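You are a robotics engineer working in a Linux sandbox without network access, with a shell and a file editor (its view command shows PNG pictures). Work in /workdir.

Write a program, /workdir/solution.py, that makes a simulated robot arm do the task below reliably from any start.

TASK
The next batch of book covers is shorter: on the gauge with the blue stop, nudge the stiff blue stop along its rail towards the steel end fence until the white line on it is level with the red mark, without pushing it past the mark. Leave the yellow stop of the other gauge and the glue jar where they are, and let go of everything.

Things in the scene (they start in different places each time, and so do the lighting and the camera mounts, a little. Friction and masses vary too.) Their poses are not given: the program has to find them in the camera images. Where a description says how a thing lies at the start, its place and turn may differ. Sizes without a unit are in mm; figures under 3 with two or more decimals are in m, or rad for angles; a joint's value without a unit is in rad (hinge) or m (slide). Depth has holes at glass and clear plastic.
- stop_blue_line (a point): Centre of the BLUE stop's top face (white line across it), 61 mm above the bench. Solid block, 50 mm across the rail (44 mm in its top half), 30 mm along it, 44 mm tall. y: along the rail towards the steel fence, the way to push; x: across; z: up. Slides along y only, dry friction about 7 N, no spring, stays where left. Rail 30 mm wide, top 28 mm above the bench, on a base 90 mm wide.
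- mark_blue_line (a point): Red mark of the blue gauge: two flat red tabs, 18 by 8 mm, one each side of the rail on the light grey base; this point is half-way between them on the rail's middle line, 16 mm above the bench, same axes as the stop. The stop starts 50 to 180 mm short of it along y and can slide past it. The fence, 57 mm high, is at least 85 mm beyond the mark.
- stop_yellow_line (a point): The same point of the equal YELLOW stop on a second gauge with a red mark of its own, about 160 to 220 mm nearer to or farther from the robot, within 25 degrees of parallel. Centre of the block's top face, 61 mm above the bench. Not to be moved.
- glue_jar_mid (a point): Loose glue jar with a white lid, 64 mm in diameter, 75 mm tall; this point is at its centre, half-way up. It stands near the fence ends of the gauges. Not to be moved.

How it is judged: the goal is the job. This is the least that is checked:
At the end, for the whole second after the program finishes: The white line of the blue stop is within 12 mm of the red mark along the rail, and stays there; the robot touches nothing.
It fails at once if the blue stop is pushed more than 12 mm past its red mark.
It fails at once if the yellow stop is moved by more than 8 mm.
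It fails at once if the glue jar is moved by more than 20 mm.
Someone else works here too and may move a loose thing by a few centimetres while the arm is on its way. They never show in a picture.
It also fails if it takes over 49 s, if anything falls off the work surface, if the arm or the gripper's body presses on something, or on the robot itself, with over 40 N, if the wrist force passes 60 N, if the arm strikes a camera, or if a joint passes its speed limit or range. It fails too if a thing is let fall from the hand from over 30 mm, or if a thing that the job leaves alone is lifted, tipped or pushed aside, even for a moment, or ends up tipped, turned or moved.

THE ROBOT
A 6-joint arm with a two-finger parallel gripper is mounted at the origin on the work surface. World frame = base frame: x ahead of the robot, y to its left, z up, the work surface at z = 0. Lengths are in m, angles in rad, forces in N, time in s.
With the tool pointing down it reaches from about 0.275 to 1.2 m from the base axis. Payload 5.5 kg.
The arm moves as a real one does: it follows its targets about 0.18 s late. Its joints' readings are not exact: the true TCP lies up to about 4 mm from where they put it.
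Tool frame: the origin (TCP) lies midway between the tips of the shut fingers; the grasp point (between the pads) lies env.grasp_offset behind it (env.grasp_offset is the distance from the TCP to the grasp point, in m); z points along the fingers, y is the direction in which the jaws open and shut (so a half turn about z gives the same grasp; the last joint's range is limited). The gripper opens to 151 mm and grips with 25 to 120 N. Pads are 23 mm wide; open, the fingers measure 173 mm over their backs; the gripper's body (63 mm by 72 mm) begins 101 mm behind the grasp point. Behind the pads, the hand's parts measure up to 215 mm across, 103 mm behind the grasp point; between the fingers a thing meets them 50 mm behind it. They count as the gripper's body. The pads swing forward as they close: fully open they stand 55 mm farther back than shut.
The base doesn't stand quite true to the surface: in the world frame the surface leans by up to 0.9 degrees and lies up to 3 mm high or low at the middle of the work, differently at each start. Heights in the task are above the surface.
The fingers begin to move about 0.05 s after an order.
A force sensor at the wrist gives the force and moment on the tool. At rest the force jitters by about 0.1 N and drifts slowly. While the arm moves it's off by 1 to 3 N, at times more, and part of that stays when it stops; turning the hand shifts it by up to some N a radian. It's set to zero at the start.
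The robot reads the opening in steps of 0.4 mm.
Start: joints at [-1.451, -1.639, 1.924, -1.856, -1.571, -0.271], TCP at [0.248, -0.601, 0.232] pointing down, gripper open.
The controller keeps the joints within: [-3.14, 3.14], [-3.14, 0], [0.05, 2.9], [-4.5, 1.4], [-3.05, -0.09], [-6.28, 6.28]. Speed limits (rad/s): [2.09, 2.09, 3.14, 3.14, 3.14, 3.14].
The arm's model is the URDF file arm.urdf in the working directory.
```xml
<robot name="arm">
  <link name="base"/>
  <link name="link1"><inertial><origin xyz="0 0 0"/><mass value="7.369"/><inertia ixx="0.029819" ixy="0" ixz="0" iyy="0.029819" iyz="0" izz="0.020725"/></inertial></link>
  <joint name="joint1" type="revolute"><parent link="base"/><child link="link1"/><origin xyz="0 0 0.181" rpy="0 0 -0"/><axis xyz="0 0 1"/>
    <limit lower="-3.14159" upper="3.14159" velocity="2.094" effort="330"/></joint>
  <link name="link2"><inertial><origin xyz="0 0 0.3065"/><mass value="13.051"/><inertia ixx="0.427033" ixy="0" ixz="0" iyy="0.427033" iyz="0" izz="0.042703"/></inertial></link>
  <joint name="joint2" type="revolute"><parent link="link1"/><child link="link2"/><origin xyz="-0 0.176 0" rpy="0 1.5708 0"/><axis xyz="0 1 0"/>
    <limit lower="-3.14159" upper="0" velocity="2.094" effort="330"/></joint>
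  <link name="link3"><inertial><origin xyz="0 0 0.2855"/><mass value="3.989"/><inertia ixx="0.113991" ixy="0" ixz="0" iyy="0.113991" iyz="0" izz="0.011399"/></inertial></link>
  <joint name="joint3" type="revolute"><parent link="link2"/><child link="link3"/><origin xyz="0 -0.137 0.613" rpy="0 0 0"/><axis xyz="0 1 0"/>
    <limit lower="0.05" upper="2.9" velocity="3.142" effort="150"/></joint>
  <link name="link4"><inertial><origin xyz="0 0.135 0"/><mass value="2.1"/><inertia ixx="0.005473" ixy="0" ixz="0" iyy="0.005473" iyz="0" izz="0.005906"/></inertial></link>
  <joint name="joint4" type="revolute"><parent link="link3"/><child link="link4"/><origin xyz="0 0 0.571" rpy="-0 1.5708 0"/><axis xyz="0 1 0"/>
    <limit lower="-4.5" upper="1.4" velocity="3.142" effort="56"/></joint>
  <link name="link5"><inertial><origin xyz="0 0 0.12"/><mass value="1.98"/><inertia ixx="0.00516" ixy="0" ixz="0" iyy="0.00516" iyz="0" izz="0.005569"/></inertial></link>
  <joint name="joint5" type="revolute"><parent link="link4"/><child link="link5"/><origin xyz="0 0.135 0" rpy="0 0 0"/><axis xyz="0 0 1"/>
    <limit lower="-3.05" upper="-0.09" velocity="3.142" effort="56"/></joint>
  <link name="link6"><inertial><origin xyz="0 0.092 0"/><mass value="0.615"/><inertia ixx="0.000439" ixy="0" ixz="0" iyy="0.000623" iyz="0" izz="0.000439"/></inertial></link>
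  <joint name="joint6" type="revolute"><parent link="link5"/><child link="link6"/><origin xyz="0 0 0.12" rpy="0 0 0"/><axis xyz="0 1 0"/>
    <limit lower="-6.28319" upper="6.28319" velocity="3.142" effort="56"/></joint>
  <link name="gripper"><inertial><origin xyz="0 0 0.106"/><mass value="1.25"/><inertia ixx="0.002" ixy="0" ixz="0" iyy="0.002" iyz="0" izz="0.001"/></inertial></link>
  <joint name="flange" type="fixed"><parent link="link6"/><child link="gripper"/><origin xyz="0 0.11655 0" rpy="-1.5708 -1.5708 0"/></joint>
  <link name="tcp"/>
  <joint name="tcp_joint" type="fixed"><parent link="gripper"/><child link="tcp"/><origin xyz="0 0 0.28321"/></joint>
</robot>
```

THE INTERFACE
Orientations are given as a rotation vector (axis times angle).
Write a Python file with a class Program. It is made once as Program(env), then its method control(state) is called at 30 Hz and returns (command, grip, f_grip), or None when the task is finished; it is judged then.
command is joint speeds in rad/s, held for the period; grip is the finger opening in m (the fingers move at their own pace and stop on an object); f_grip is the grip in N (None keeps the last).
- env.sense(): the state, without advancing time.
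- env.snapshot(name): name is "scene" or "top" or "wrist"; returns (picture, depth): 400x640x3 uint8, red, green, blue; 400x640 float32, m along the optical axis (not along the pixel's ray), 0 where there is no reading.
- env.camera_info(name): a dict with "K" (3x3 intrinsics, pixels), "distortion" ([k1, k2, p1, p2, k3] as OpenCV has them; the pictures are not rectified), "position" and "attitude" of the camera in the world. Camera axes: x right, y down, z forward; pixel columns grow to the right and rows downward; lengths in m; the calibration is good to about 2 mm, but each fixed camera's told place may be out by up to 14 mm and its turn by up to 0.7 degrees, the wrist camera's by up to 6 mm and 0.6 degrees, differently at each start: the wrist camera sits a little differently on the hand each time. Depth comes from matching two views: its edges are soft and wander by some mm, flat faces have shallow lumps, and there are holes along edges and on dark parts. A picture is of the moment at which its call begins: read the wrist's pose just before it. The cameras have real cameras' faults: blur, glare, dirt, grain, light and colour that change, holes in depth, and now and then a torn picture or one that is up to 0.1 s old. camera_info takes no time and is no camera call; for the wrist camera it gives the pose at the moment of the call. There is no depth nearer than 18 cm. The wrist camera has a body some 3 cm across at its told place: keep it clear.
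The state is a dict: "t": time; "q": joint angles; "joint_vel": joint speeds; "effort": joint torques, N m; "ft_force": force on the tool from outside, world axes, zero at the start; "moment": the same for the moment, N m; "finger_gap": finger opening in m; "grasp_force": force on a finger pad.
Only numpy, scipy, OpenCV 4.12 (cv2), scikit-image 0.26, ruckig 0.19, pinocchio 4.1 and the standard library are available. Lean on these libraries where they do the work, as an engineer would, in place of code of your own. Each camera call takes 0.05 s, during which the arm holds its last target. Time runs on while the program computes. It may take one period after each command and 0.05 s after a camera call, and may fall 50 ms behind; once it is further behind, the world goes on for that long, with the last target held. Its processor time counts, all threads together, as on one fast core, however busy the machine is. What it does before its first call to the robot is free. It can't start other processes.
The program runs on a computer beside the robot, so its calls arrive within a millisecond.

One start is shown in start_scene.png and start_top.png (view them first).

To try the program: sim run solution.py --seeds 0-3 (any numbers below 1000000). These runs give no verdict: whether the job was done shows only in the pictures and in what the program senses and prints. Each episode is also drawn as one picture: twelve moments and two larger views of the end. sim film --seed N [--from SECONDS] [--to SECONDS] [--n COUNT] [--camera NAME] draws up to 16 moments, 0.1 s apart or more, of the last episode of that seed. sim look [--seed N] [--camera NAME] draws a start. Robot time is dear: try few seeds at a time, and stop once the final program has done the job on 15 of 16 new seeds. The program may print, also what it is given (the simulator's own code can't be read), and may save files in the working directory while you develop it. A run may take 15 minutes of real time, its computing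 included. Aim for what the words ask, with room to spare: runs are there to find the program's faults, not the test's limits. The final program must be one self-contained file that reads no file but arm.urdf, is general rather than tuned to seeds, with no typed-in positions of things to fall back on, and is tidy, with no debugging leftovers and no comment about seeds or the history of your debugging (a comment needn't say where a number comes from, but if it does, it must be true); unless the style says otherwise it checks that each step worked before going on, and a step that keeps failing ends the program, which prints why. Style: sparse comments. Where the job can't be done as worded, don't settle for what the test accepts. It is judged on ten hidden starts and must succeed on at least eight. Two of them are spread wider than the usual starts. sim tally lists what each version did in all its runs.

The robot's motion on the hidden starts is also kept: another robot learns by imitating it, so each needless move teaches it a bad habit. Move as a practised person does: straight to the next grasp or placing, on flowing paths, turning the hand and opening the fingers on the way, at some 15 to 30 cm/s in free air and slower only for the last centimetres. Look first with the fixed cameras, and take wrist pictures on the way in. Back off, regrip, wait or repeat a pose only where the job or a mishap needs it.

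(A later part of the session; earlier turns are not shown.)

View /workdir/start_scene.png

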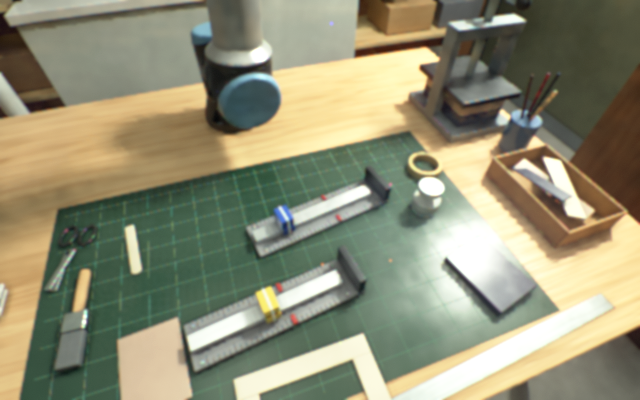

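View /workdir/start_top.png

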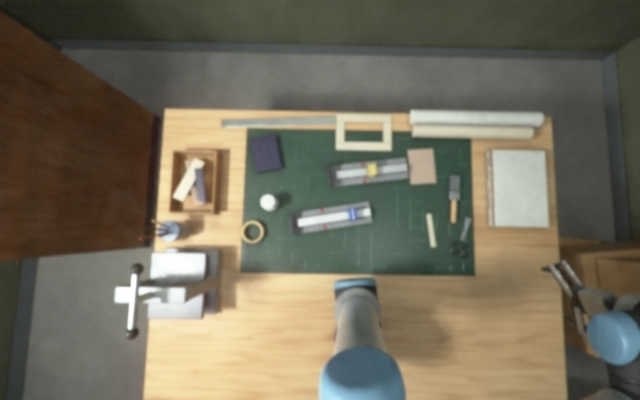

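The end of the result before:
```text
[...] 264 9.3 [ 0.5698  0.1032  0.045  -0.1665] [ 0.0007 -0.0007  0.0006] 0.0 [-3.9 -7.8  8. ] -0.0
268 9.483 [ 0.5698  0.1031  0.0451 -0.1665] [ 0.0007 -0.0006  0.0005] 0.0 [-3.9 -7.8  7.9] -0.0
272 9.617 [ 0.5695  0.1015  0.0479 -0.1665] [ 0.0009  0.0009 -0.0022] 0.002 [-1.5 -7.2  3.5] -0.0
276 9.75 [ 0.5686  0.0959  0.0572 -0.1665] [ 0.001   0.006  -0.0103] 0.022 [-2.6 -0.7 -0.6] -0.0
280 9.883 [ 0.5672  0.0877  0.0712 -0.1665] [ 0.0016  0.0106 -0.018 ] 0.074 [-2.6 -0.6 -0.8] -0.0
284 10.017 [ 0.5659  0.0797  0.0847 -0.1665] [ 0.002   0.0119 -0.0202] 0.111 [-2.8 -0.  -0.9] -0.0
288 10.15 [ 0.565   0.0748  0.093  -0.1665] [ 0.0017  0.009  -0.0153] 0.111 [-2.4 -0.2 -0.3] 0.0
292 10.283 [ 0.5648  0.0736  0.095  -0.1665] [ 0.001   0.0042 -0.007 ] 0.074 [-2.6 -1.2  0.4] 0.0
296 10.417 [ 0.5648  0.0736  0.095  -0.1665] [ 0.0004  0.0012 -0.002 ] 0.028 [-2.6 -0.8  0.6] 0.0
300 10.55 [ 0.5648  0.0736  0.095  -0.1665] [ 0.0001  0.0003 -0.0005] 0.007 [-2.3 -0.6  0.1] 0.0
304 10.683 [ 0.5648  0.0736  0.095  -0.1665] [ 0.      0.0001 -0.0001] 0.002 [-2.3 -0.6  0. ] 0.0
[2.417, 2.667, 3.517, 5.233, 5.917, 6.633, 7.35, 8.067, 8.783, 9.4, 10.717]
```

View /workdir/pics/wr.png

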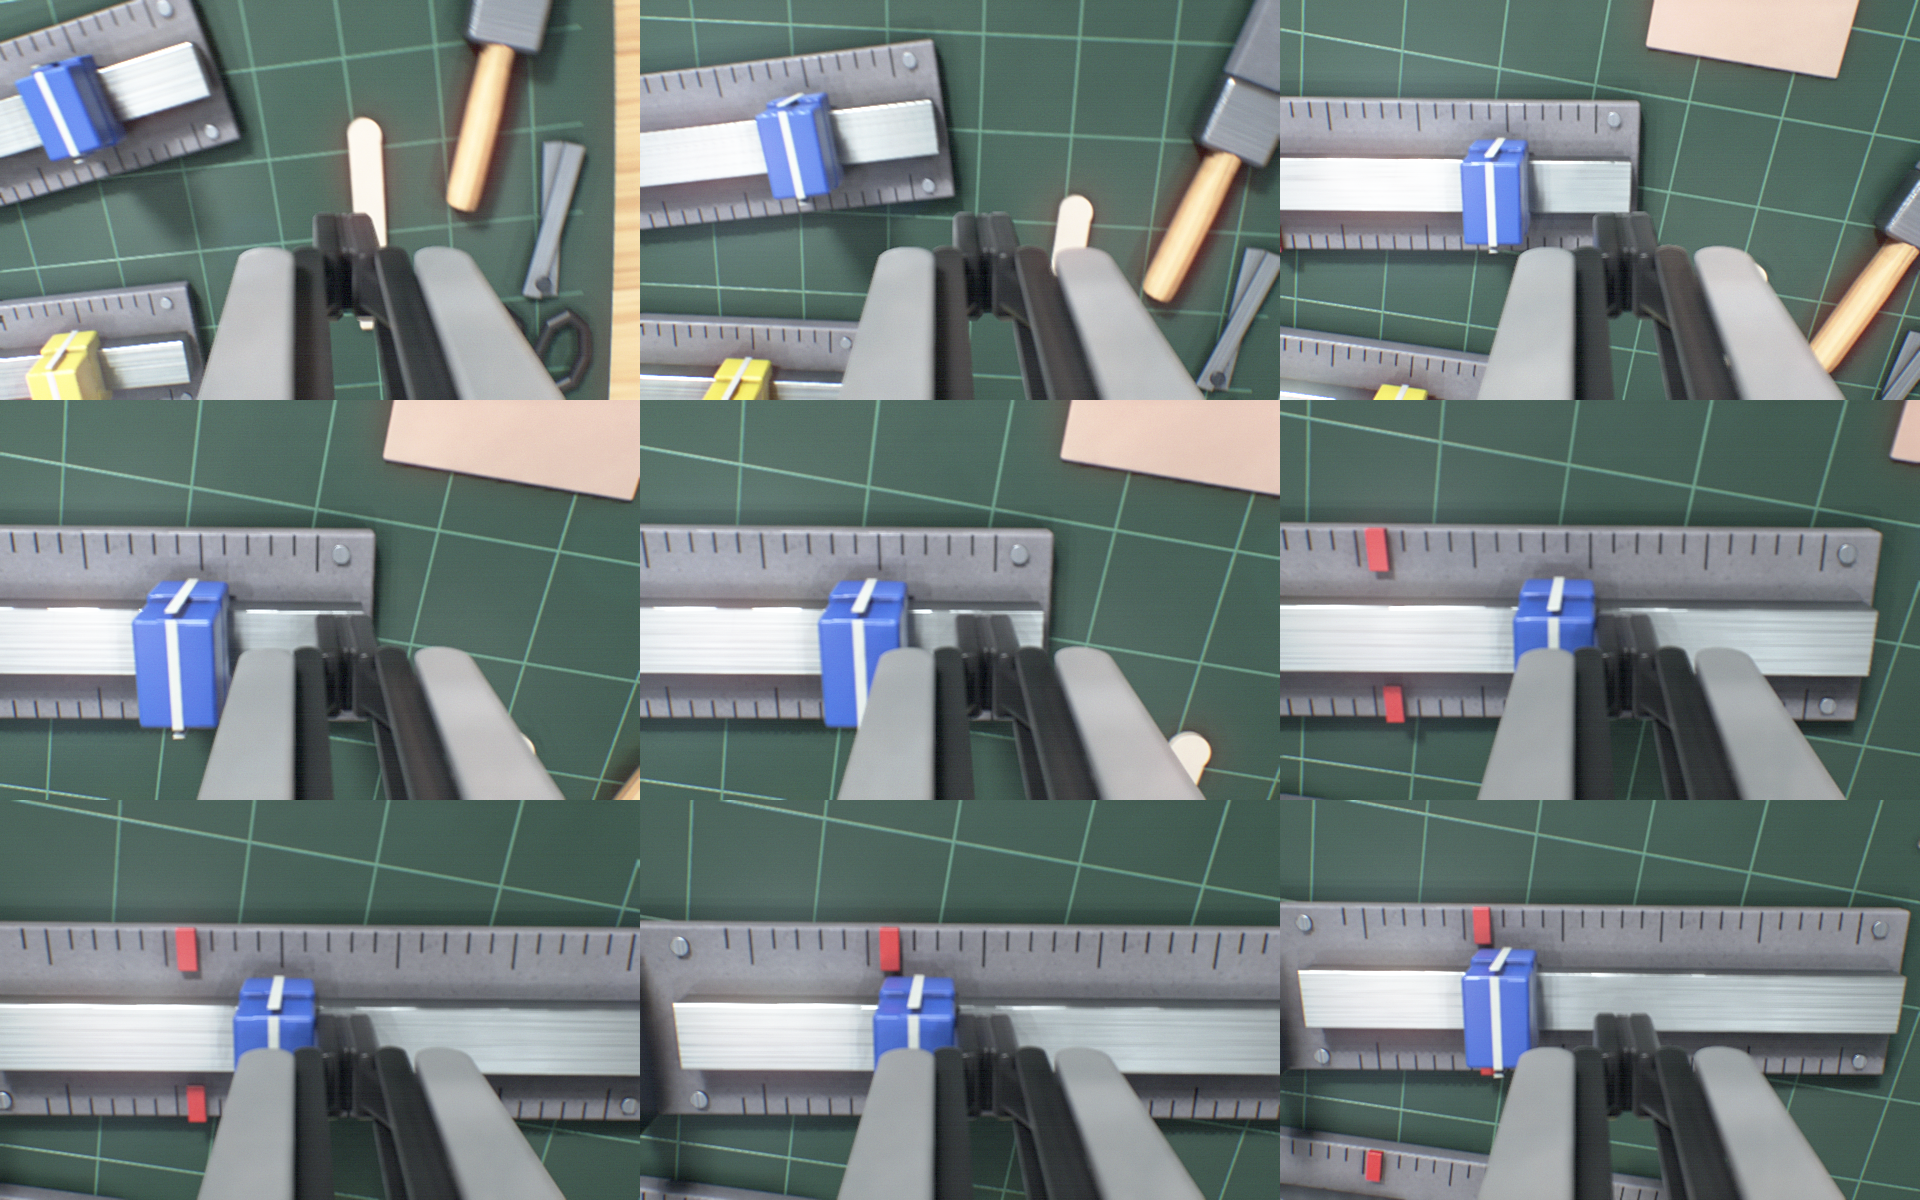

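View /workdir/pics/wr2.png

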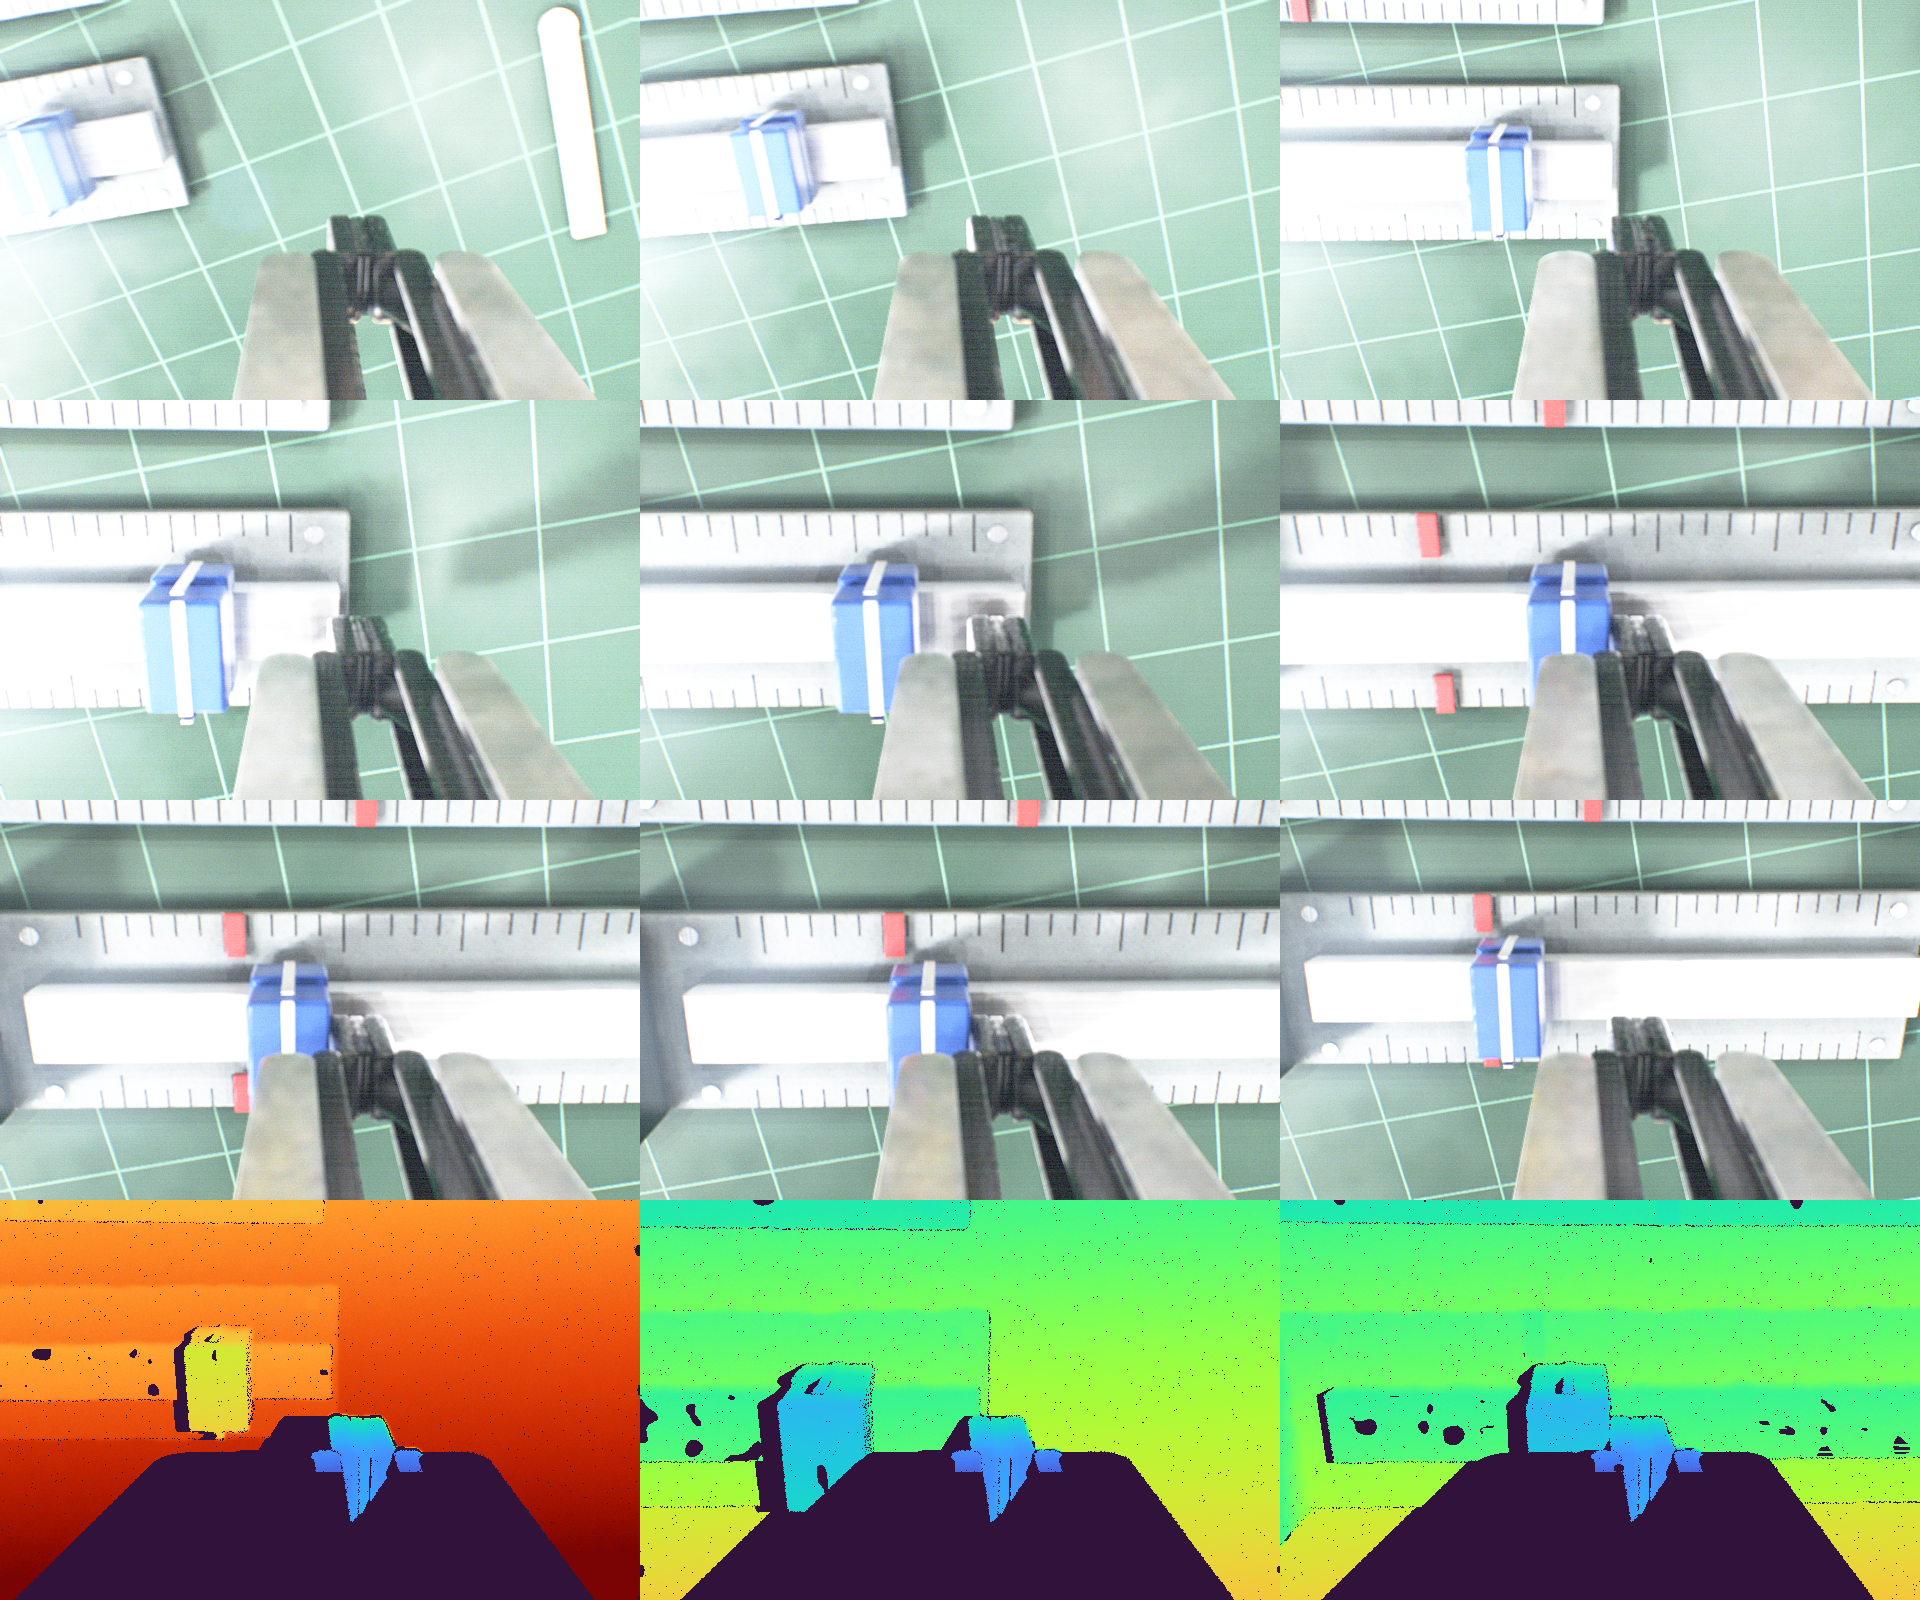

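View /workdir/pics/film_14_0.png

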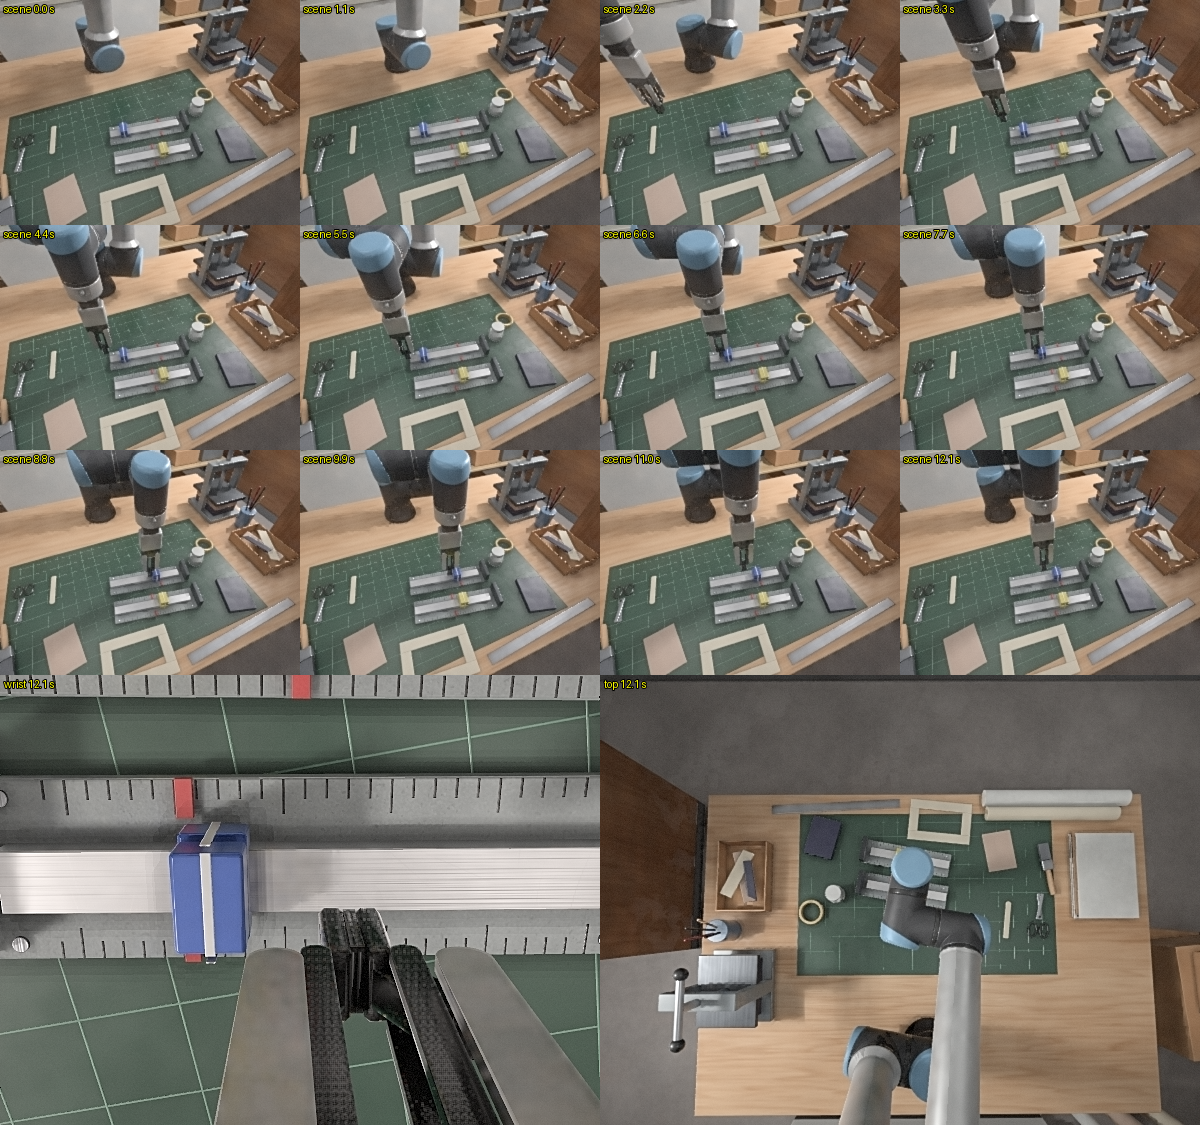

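```bash
cd /workdir; cat > solution.py <<'E'
"""Push the blue stop along its rail to the red mark with the back of the shut fingers."""
from dataclasses import dataclass

import cv2
import numpy as np
import pinocchio as pin
from ruckig import InputParameter, OutputParameter, Result, Ruckig
from scipy.ndimage import median_filter, uniform_filter1d
from scipy.spatial.transform import Rotation

DT = 1 / 30
MAX_JOINT_SPEED = 1.5

# Gauge geometry; heights are above the bench.
STOP_TOP = 0.061
RAIL_TOP = 0.028
TAB_TOP = 0.016
TAB_SIDE = 0.036

HOVER_HEIGHT = 0.110
PUSH_HEIGHT = 0.046
LEAD = 0.026  # from the TCP to the white line while the fingers touch the stop
LANDING_GAP = 0.025
TOLERANCE = 0.003
PUSH_SPEED = 0.09
CREEP_SPEED = 0.035
GRIP_FORCE = 40.0
BUMP_FORCE = 10.0
JAM_FORCE = 32.0
ATTEMPTS = 3
TIME_LIMIT = 44.0


class Mishap(Exception):
    """A step failed; another attempt may work."""


class Failure(Exception):
    """The job cannot go on."""


@dataclass
class Gauge:
    """Rail direction, and world coordinates along it (stop, mark) and across it (line)."""
    axis: np.ndarray
    line: float
    stop: float
    mark: float = np.nan
    bench: float = 0.0

    @property
    def side(self):
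        return np.array([self.axis[1], -self.axis[0]])

    def xy(self, along, across=0.0):
        return (np.multiply.outer(along, self.axis)
                + np.multiply.outer(self.line + across, self.side))

    def hand_pose(self, along, height, near_yaw):
        """Jaws along the rail, with the wrist camera on the `side` side."""
        turn = np.arctan2(self.side[1], self.side[0]) - near_yaw
        yaw = near_yaw + (turn + np.pi) % (2 * np.pi) - np.pi
        return np.r_[self.xy(along), self.bench + height, yaw]


def pixel_rays(info):
    rows, cols = np.mgrid[:400, :640].astype(np.float32)
    pixels = np.dstack([cols, rows]).reshape(-1, 1, 2)
    xy = cv2.undistortPoints(pixels, info["K"], info["distortion"]).reshape(400, 640, 2)
    return np.dstack([xy, np.ones_like(rows)])


class View:
    """One picture as world points, with heights above the bench seen in it."""

    def __init__(self, info, rays, picture, depth):
        self.info = info
        self.picture = picture
        self.rotation = Rotation.from_rotvec(info["attitude"]).as_matrix()
        self.points = cv2.transform(rays * depth[..., None], np.c_[self.rotation, info["position"]])
        self.plane = self.fit_bench(self.points[4::8, 4::8][depth[4::8, 4::8] > 0])
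        self.height = cv2.transform(self.points, np.r_[-self.plane[:2], 1, -self.plane[2]][None])
        self.height[depth <= 0] = -1

    @staticmethod
    def fit_bench(points):
        points = points[(abs(points[:, 2]) < 0.045) & (np.hypot(*points[:, :2].T) < 1.0)]
        if len(points) < 100:
            raise Mishap("the bench does not show in the depth picture")
        counts, edges = np.histogram(points[:, 2], 30, (-0.045, 0.045))
        counts = np.convolve(counts, [1, 1, 1], "same")
        # The lowest large level is the bench, even where the gauges fill most of the picture.
        plane = np.array([0, 0, edges[np.argmax(counts > 0.4 * counts.max()) + 1]])
        design = np.c_[points[:, :2], np.ones(len(points))]
        for band in (0.008, 0.008, 0.007, 0.006, 0.005, 0.004):
            near = abs(design @ plane - points[:, 2]) < band
            plane = np.linalg.lstsq(design[near], points[near, 2], rcond=None)[0]
        return plane

    def bench_at(self, xy):
        return xy @ self.plane[:2] + self.plane[2]

    def level(self, height, band):
        return self.points[abs(self.height - height) < band][:, :2]

    def strip(self, gauge, along, across, height):
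        """Mean red, green and blue across a level strip at each place along it; NaN out of view."""
        xy = gauge.xy(*np.meshgrid(along, across))
        local = (np.dstack([xy, self.bench_at(xy) + height]) - self.info["position"]) @ self.rotation
        pixels = cv2.projectPoints(local.reshape(-1, 3), np.zeros(3), np.zeros(3),
                                   self.info["K"], self.info["distortion"])[0]
        pixels = pixels.reshape(xy.shape).astype(np.float32)
        colour = cv2.remap(self.picture, pixels, None, cv2.INTER_LINEAR).astype(float)
        colour[((pixels < 0) | (pixels > (639, 399))).any(axis=2)] = np.nan
        return colour.mean(axis=0).T

    def blue_spots(self):
        """Places of blue things about as tall as a stop."""
        red, green, blue = cv2.split(cv2.blur(self.picture, (3, 3)).astype(np.float32))
        mask = (blue - np.maximum(red, green) > 0.08 * (blue + 30)) & (abs(self.height - 0.057) < 0.015)
        joined = cv2.dilate(mask.astype(np.uint8), np.ones((5, 5), np.uint8))
        labels = cv2.connectedComponents(joined)[1][mask]
        xy = self.points[mask][:, :2]
        counts = np.bincount(labels)
        return [xy[labels == i].mean(axis=0) for i in np.argsort(-counts)[:12] if counts[i] >= 10]

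    def stop_near(self, guess):
        """Centre of a stop-sized top face near the guess, or None."""
        tops = self.level(STOP_TOP, 0.009)
        centre = guess
        for radius in (0.055, 0.04, 0.035, 0.035):
            face = tops[np.hypot(*(tops - centre).T) < radius]
            if len(face) < 25:
                return None
            centre = face.mean(axis=0)
        narrow, wide = np.sqrt(12 * np.linalg.eigvalsh(np.cov(face.T)))
        return centre if 0.020 < narrow < 0.042 and 0.034 < wide < 0.058 else None

    def rail_through(self, centre):
        """Direction of the rail under a stop, up to its sign, or None."""
        rail = self.level(RAIL_TOP + 0.002, 0.007) - centre
        rail = rail[np.hypot(*rail.T) < 0.22]
        if len(rail) < 100:
            return None
        angles = np.radians(np.arange(0, 180, 2))
        normals = np.array([np.sin(angles), -np.cos(angles)])
        normal = normals[:, (abs(rail @ normals) < 0.015).sum(axis=0).argmax()]
        middle = np.zeros(2)
        for _ in range(3):
            inside = rail[abs((rail - middle) @ normal) < 0.022]
            if len(inside) < 50:
                return None
            middle = inside.mean(axis=0)
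            normal, axis = np.linalg.eigh(np.cov(inside.T))[1].T
        return axis

    def tab_contrast(self, gauge, along, side):
        """How much redder than its surroundings the base is, on a 1 mm grid along one side."""
        red, green, blue = self.strip(gauge, along, side * TAB_SIDE + np.linspace(-0.006, 0.006, 7), TAB_TOP)
        redness = np.nan_to_num((red - (green + blue) / 2) / (red + 30))
        return uniform_filter1d(redness - median_filter(redness, 45), 7)

    def survey(self):
        """The blue stop that sits on a rail with a pair of red tabs, or None."""
        best, best_score = None, 0.025
        for spot in self.blue_spots():
            centre = self.stop_near(spot)
            rail = None if centre is None else self.rail_through(centre)
            if rail is None:
                continue
            for axis in (rail, -rail):
                gauge = Gauge(axis, line=centre @ (axis[1], -axis[0]), stop=centre @ axis)
                along = gauge.stop + np.arange(0.025, 0.230, 0.001)
                pair = np.minimum(*(self.tab_contrast(gauge, along, side) for side in (1, -1)))
                if pair.max() > best_score:
                    gauge.mark = peak(along, pair)
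                    best, best_score = gauge, pair.max()
        return best

    def mark(self, gauge):
        """Place along the rail of the tab on the wrist camera's side, or None."""
        along = gauge.mark + np.arange(-0.05, 0.05, 0.001)
        contrast = self.tab_contrast(gauge, along, 1)
        return peak(along, contrast) if contrast.max() > 0.08 else None

    def white_line(self, gauge, guess):
        """Place along the rail of a pale line with blue on both sides, or None."""
        along = guess + np.arange(-0.03, 0.03, 0.0005)
        red, _, blue = self.strip(gauge, along, np.linspace(0.008, 0.026, 19), STOP_TOP)
        blueness = uniform_filter1d(np.nan_to_num((blue - red) / (blue + 30)), 5)
        contrast = np.minimum(blueness[:-24], blueness[24:]) - blueness[12:-12]
        return peak(along[12:-12], contrast) if contrast.max() > 0.06 else None


def peak(places, values):
    """Centroid of the highest peak."""
    near = abs(places - places[values.argmax()]) < 0.008
    return np.average(places[near], weights=np.maximum(values[near] - values.max() / 2, 0))


class Stroke:
    """A straight, jerk-limited displacement in (x, y, z, yaw). Overlapping strokes add up to a curve."""

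    def __init__(self, delta, speed, acceleration):
        length = max(np.linalg.norm(delta[:3]), 0.2 * abs(delta[3]), 1e-6)
        self.direction = delta / length
        self.planner, self.state, self.result = Ruckig(1, DT), InputParameter(1), OutputParameter(1)
        self.state.target_position = [length]
        self.state.max_velocity = [speed]
        self.state.max_acceleration = [acceleration]
        self.state.max_jerk = [5 * acceleration]
        self.done = False

    @property
    def left(self):
        return self.state.target_position[0] - self.state.current_position[0]

    def revise(self, extra=0.0, speed=None):
        self.state.target_position = [self.state.target_position[0] + extra]
        if speed:
            self.state.max_velocity = [speed]

    def step(self):
        before = self.left
        self.done = self.planner.update(self.state, self.result) == Result.Finished
        self.result.pass_to_input(self.state)
        return self.direction * (before - self.left)


class Arm:
    """Turns strokes of the downward-pointing hand into joint speeds."""

    def __init__(self):
        self.model = pin.buildModelFromUrdf("arm.urdf")
        self.data = self.model.createData()
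        self.tcp = self.model.getFrameId("tcp")
        self.q = self.pose = None
        self.strokes = []

    def frame(self, q):
        pin.framesForwardKinematics(self.model, self.data, q)
        return self.data.oMf[self.tcp].copy()

    def hold(self, q):
        frame = self.frame(q)
        self.pose = np.r_[frame.translation, np.arctan2(frame.rotation[1, 0], frame.rotation[0, 0])]
        self.strokes = []
        if self.q is None:
            self.q = q.copy()

    @property
    def goal(self):
        return self.pose + sum(stroke.direction * stroke.left for stroke in self.strokes)

    def move(self, goal, speed, acceleration=0.5):
        self.strokes.append(Stroke(goal - self.goal, speed, acceleration))
        return self.strokes[-1]

    def command(self):
        self.pose = self.pose + sum(stroke.step() for stroke in self.strokes)
        rotation = Rotation.from_euler("xz", [np.pi, self.pose[3]]).as_matrix()
        q = self.q.copy()
        for _ in range(3):
            frame = self.frame(q)
            error = np.r_[self.pose[:3] - frame.translation, pin.log3(rotation @ frame.rotation.T)]
            jacobian = pin.computeFrameJacobian(self.model, self.data, q, self.tcp, pin.LOCAL_WORLD_ALIGNED)
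            q += np.linalg.solve(jacobian, error)
        q = np.clip(q, self.model.lowerPositionLimit + 0.03, self.model.upperPositionLimit - 0.03)
        speed = (q - self.q) / DT
        speed /= max(1.0, abs(speed).max() / MAX_JOINT_SPEED)
        self.q = self.q + speed * DT
        return speed


class Program:
    def __init__(self, env):
        self.env = env
        self.arm = Arm()
        self.rays = {name: pixel_rays(env.camera_info(name)) for name in ("scene", "top", "wrist")}
        self.state = self.gauge = None
        self.free_force = np.zeros(3)
        self.script = self.run()

    def control(self, state):
        self.state = state
        if next(self.script, "finished") == "finished":
            return None
        return self.arm.command(), 0.0, GRIP_FORCE

    @property
    def tcp(self):
        return self.arm.frame(self.state["q"]).translation

    def look(self, name):
        """A view from the camera, or None if its depth is unusable."""
        info = self.env.camera_info(name)
        try:
            return View(info, self.rays[name], *self.env.snapshot(name))
        except Mishap:
            return None

    def hand_pose(self, along, height):
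        return self.gauge.hand_pose(along, height, self.arm.pose[3])

    def until(self, condition, force_limit=np.inf):
        while not condition():
            if self.state["t"] > TIME_LIMIT:
                raise Failure("out of time")
            force = np.linalg.norm(self.state["ft_force"] - self.free_force)
            if force > force_limit:
                raise Mishap(f"the fingers met {force:.0f} N")
            yield

    def arrived(self):
        return (all(stroke.done for stroke in self.arm.strokes)
                and abs(self.state["joint_vel"]).max() < 0.015
                and np.linalg.norm(self.tcp - self.arm.goal[:3]) < 0.004)

    def run(self):
        self.arm.hold(self.state["q"])
        try:
            yield from self.find_gauge()
            for _ in range(ATTEMPTS):
                try:
                    yield from self.approach()
                    yield from self.push()
                    error = yield from self.trim()
                except Mishap as mishap:
                    print(f"Attempt failed: {mishap}.")
                    self.arm.hold(self.state["q"])
                    yield from self.withdraw()
                else:
                    yield from self.withdraw()
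                    print(f"Done: the white line is {1000 * error:+.1f} mm from the mark.")
                    return
            raise Failure(f"{ATTEMPTS} attempts failed")
        except Failure as failure:
            print(f"Stopped: {failure}.")
            self.arm.hold(self.state["q"])
            if self.tcp[2] < HOVER_HEIGHT - 0.02:
                yield from self.withdraw()

    def find_gauge(self):
        for name in ("scene", "scene", "top") * 4:
            view = self.look(name)
            self.gauge = view and view.survey()
            if self.gauge:
                return
            yield
        raise Failure("the fixed cameras show no blue stop with a red mark")

    def locate_stop(self):
        """Correct the gauge's place from a wrist picture; returns the bench's height there, or None."""
        gauge, view = self.gauge, self.look("wrist")
        centre = view and view.stop_near(gauge.xy(gauge.stop))
        if centre is None:
            return None
        gauge.mark += centre @ gauge.axis - gauge.stop
        gauge.stop, gauge.line = centre @ gauge.axis, centre @ gauge.side
        return view.bench_at(centre)

    def approach(self):
        """Glide down onto the rail's line behind the stop, correcting from wrist pictures."""
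        gauge, arm = self.gauge, self.arm
        behind = LEAD + LANDING_GAP
        travel = arm.move(self.hand_pose(gauge.stop - behind - 0.015, HOVER_HEIGHT), 0.28)
        yield from self.until(lambda: travel.left < 0.025, JAM_FORCE)
        for _ in range(8):
            bench = self.locate_stop()
            if bench is not None:
                break
            later = self.state["t"] + 0.2
            yield from self.until(lambda: self.state["t"] > later)
        else:
            raise Failure("the wrist camera does not show the stop")
        yield from self.until(lambda: self.state["finger_gap"] < 0.003)

        gauge.bench = bench
        self.free_force = self.state["ft_force"]
        descent = arm.move(self.hand_pose(gauge.stop - behind, PUSH_HEIGHT), 0.12)
        yield from self.until(lambda: descent.left < 0.028, BUMP_FORCE)
        bench = self.locate_stop()
        if bench is not None:
            # A late picture taken on the way down makes the bench look too low.
            gauge.bench = max(gauge.bench, bench)
            arm.move(self.hand_pose(gauge.stop - behind, PUSH_HEIGHT), 0.05, 0.3)
        yield from self.until(lambda: descent.left < 0.010, BUMP_FORCE)

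    def measure(self):
        """The TCP, the white line and the mark along the rail, from one wrist picture."""
        gauge = self.gauge
        hand = self.tcp[:2] @ gauge.axis
        view = self.look("wrist")
        if view is None:
            return hand, None, None
        line = view.white_line(gauge, max(gauge.stop, hand + LEAD))
        if line is not None:
            gauge.stop = line
        return hand, line, view.mark(gauge)

    def push(self):
        """One stroke to the mark, its end refined from pictures on the way."""
        gauge, arm = self.gauge, self.arm
        lead, marks = LEAD, []
        stroke = arm.move(self.hand_pose(gauge.mark - lead, PUSH_HEIGHT), PUSH_SPEED, 0.3)
        try:
            for left, speed in ((0.070, PUSH_SPEED), (0.035, CREEP_SPEED), (0.012, CREEP_SPEED)):
                if stroke.left < left + 0.01 and left > 0.02:
                    continue
                yield from self.until(lambda: stroke.left < left, JAM_FORCE)
                hand, line, mark = self.measure()
                if line is not None and abs(line - hand - LEAD) < 0.012:
                    lead = line - hand
                if mark is not None:
                    # A late picture makes the mark look too far away.
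                    marks.append(mark)
                    gauge.mark = min(marks[-2:])
                stroke.revise(gauge.mark - lead - arm.goal[:2] @ gauge.axis, speed)
                yield
            yield from self.until(self.arrived, JAM_FORCE)
        finally:
            gauge.stop = max(gauge.stop, self.tcp[:2] @ gauge.axis + lead)

    def trim(self):
        """Check the result at rest and nudge on if short; returns how far the line is past the mark."""
        gauge = self.gauge
        for _ in range(5):
            _, line, mark = self.measure()
            yield
            if line is None or mark is None:
                continue
            gauge.mark = mark
            if line - mark > 0.012:
                raise Failure("the stop is past the mark")
            if line - mark > -TOLERANCE:
                return line - mark
            self.arm.move(self.arm.goal + np.r_[gauge.axis * (mark - line), 0, 0], CREEP_SPEED, 0.3)
            yield from self.until(self.arrived, JAM_FORCE)
        raise Failure("could not confirm that the white line is at the mark")

    def withdraw(self):
        """Back off the stop and rise in one curve."""
        arm = self.arm
        arm.move(arm.goal - np.r_[0.015 * self.gauge.axis, 0, 0], 0.1)
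        for _ in range(4):
            yield
        arm.move(np.r_[arm.goal[:2], self.gauge.bench + HOVER_HEIGHT, arm.goal[3]], 0.18)
        deadline = self.state["t"] + 2.0
        while not self.arrived() and self.state["t"] < deadline:
            yield
E
cat > dev/t2.py <<'E'
import sys;sys.path.insert(0,'.')
import pickle,time,glob;from solution import *
np.set_printoptions(precision=4,suppress=True,linewidth=200)
rays={}
for i in range(12):
    d=pickle.load(open(f'data/s{i}.pkl','rb'))
    for n in ['scene','scene2','top']:
        r=pixel_rays(d[n][0]);t=time.time();V=View(d[n][0],r,*d[n][1:]);g=V.survey();t=time.time()-t
        if g is None: print(i,n,None);continue
        al=g.mark+np.arange(-.05,.05,.001)
        print(i,n,V.plane,g.xy(g.stop),np.array([np.degrees(np.arctan2(*g.axis[::-1])),g.mark-g.stop,V.tab_contrast(g,al,1).max(),V.tab_contrast(g,al,-1).max(),t]),len(V.blue_spots()))
A=Arm()
for f in sorted(glob.glob('data/p_*')):
    log,pics,(c,m)=pickle.load(open(f,'rb'));u=(m-c)[:2];u/=np.linalg.norm(u)
    g=Gauge(u,c[:2]@(u[1],-u[0]),c[:2]@u,m[:2]@u);print(g)
    for k,(st,p) in enumerate(pics):
        r=pixel_rays(p[0]);t=time.time();V=View(p[0],r,*p[1:]);tcp=A.frame(st['q']).translation;h=tcp[:2]@u
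        s=V.stop_near(g.xy(g.stop))
        if s is not None and k<3: g.line=s@g.side;g.stop=s@u
        l=V.white_line(g,max(g.stop,h+LEAD));mk=V.mark(g)
        print(k,np.array([V.bench_at(g.xy(g.stop)),*( (s@u,s@g.side) if s is not None else (np.nan,)*2),l or np.nan,(l or np.nan)-h,mk or np.nan,time.time()-t]),V.plane)
E
python3 dev/t2.py
```

```text
0 scene [-0.0067  0.0165  0.0199] [ 0.5493 -0.0169] [80.2523  0.1569  0.4113  0.3907  0.0393] 6
0 scene2 [-0.0066  0.0169  0.0198] [ 0.5501 -0.0169] [80.4816  0.1568  0.4285  0.3988  0.0267] 5
0 top [-0.0019  0.0103  0.0083] [ 0.5582 -0.011 ] [80.5878  0.1567  0.0786  0.0649  0.0157] 1
1 scene [-0.0135 -0.0023  0.0211] [ 0.5078 -0.0854] [81.9178  0.1537  0.436   0.4316  0.023 ] 3
1 scene2 [-0.0133 -0.0024  0.021 ] [ 0.5078 -0.0849] [82.0519  0.1532  0.439   0.4353  0.024 ] 3
1 top [-0.0112 -0.0016 -0.0019] [ 0.4966 -0.0826] [80.2428  0.1554  0.0705  0.0818  0.0183] 1
2 scene [ 0.0043  0.0213 -0.0069] [ 0.4609 -0.0624] [82.2753  0.1142  0.393   0.3768  0.0222] 2
2 scene2 [ 0.0045  0.0213 -0.007 ] [ 0.459  -0.0616] [82.0269  0.1136  0.4026  0.4048  0.0201] 2
2 top [0.0085 0.0122 0.0012] [ 0.4697 -0.0651] [81.4695  0.112   0.0658  0.0725  0.0186] 1
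3 scene [-0.0088  0.0048 -0.    ] [ 0.5639 -0.178 ] [99.9686  0.1375  0.4797  0.4824  0.0281] 5
3 scene2 [-0.0087  0.0048  0.    ] [ 0.5641 -0.1779] [100.0309   0.1374   0.4801   0.4848   0.0312] 5
3 top [-0.0134  0.0087 -0.0013] [ 0.5445 -0.1579] [98.561   0.138   0.0789  0.0823  0.0208] 2
4 scene [ 0.0193  0.0003 -0.0161] [ 0.6835 -0.0437] [92.0064  0.0832  0.4254  0.3737  0.0231] 3
4 scene2 [ 0.0193  0.0002 -0.0161] [ 0.6825 -0.0435] [92.1471  0.083   0.431   0.376   0.0178] 3
4 top [ 0.0125 -0.0033 -0.0004] [ 0.6751 -0.0549] [91.6923  0.0836  0.0637  0.071   0.0186] 2
5 scene [-0.0039  0.0077  0.0056] [ 0.5702 -0.0295] [85.9262  0.1094  0.4248  0.4065  0.0291] 7
5 scene2 [-0.0037  0.0078  0.0056] [ 0.57   -0.0291] [86.0424  0.1094  0.4165  0.4035  0.0235] 5
5 top [-0.0003  0.0136 -0.007 ] [ 0.5611 -0.0227] [84.2502  0.1094  0.0761  0.0744  0.0229] 6
6 scene [0.0014 0.0154 0.0029] [ 0.5642 -0.1342] [84.6392  0.0959  0.4335  0.4228  0.0266] 6
6 scene2 [0.0016 0.0154 0.0028] [ 0.5642 -0.1351] [84.678   0.0969  0.4333  0.4243  0.0255] 5
6 top [ 0.0151  0.0113 -0.0148] [ 0.5662 -0.1444] [84.0688  0.0979  0.0805  0.082   0.0164] 1
7 scene [-0.0045  0.0039  0.0063] [ 0.5635 -0.    ] [88.1143  0.0658  0.4118  0.3335  0.0224] 3
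7 scene2 [-0.0045  0.0037  0.0064] [0.5648 0.0001] [88.1922  0.0655  0.4106  0.3059  0.0276] 5
7 top [-0.0067 -0.0051  0.0104] [ 0.5558 -0.0056] [87.5362  0.0654  0.0869  0.0636  0.0192] 2
8 scene [ 0.0028 -0.0095 -0.0079] [0.4802 0.0291] [96.5338  0.0983  0.4061  0.3844  0.0202] 2
8 scene2 [ 0.0029 -0.0096 -0.008 ] [0.479  0.0283] [96.6281  0.0989  0.401   0.4043  0.0192] 2
8 top [-0.0046 -0.0025  0.0062] [0.4668 0.0259] [95.8402  0.0986  0.0728  0.0734  0.0193] 2
9 scene [-0.0035  0.0109  0.006 ] [ 0.5383 -0.1391] [82.7116  0.1187  0.4439  0.4278  0.0245] 3
9 scene2 [-0.0034  0.0106  0.0059] [ 0.5386 -0.1395] [82.662   0.1192  0.4374  0.4174  0.0229] 3
9 top [-0.012   0.013   0.0023] [ 0.531  -0.1455] [83.0483  0.1184  0.0803  0.069   0.02  ] 2
10 scene [-0.0052  0.0033  0.0029] [0.5763 0.1031] [96.166   0.1014  0.3666  0.3604  0.0227] 4
10 scene2 [-0.0051  0.0032  0.0029] [0.5762 0.1039] [95.853   0.1005  0.3626  0.3587  0.0213] 3
10 top [-0.0072 -0.0065  0.0076] [0.593  0.1074] [94.9388  0.0988  0.0641  0.0632  0.018 ] 2
11 scene [ 0.0021 -0.008  -0.0046] [ 0.4516 -0.1708] [81.3166  0.0898  0.4224  0.3449  0.0196] 2
11 scene2 [ 0.0019 -0.0076 -0.0045] [ 0.4518 -0.17  ] [81.2998  0.089   0.4198  0.3439  0.0215] 3
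11 top None
Gauge(axis=array([-0.1821,  0.9833]), line=np.float64(0.5222795027012097), stop=np.float64(-0.2777569349130953), mark=np.float64(-0.13977816284301656), bench=0.0)
0 [ 0.0032 -0.2729  0.5133 -0.2685  0.1318     nan  0.0114] [-0.0134 -0.0011  0.0104]
1 [ 0.0032 -0.2729  0.5137 -0.2707  0.0938     nan  0.0112] [-0.0141 -0.0023  0.0106]
2 [ 0.0033 -0.2726  0.5148 -0.2723  0.0655     nan  0.0125] [-0.0096 -0.0031  0.0081]
3 [ 0.0027 -0.2706  0.5248 -0.2724  0.0654     nan  0.0119] [-0.0039 -0.0051  0.004 ]
4 [ 0.0029     nan     nan -0.2704  0.0487     nan  0.0109] [-0.0059 -0.0045  0.0053]
5 [ 0.0032     nan     nan -0.2511  0.0289 -0.1379  0.0111] [-0.0109 -0.0041  0.0085]
6 [ 0.0031     nan     nan -0.2112  0.029  -0.1347  0.0107] [-0.0126 -0.0021  0.0097]
7 [ 0.003      nan     nan -0.1713  0.029  -0.1325  0.0085] [-0.0134 -0.0008  0.0103]
8 [ 0.003      nan     nan -0.1468  0.029  -0.1345  0.0088] [-0.0132 -0.0012  0.0101]
9 [ 0.0033     nan     nan     nan     nan -0.1349  0.0086] [-0.0124 -0.0015  0.0099]
Gauge(axis=array([0.1658, 0.9862]), line=np.float64(0.5448321685723341), stop=np.float64(0.07442803175522611), mark=np.float64(0.2312055291981525), bench=0.0)
0 [0.0064 0.0752 0.5428    nan    nan    nan 0.0094] [0.0037 0.0125 0.0046]
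1 [0.0062 0.076  0.5446 0.0776 0.1083    nan 0.0098] [0.0035 0.0143 0.0045]
2 [0.0061 0.0765 0.545  0.0771 0.0627    nan 0.0094] [0.0037 0.0147 0.0043]
3 [0.006  0.0773 0.5499 0.0764 0.0619    nan 0.0102] [0.0032 0.015  0.0045]
4 [0.0059    nan    nan 0.0766 0.0435    nan 0.0116] [0.0038 0.0152 0.004 ]
5 [0.0056    nan    nan 0.0958 0.0236    nan 0.0101] [0.0034 0.0153 0.004 ]
6 [0.0053    nan    nan 0.1359 0.0237 0.2373 0.0098] [0.0045 0.0154 0.003 ]
7 [0.005     nan    nan 0.1759 0.0237 0.234  0.0081] [0.0038 0.0151 0.0031]
8 [0.0046    nan    nan 0.2146 0.0236 0.2378 0.0083] [0.0048 0.0156 0.0022]
9 [0.0046    nan    nan 0.2192 0.0236 0.2344 0.0063] [0.0038 0.0158 0.0027]
10 [0.0049    nan    nan    nan    nan 0.2344 0.0088] [0.0049 0.0154 0.0024]
```

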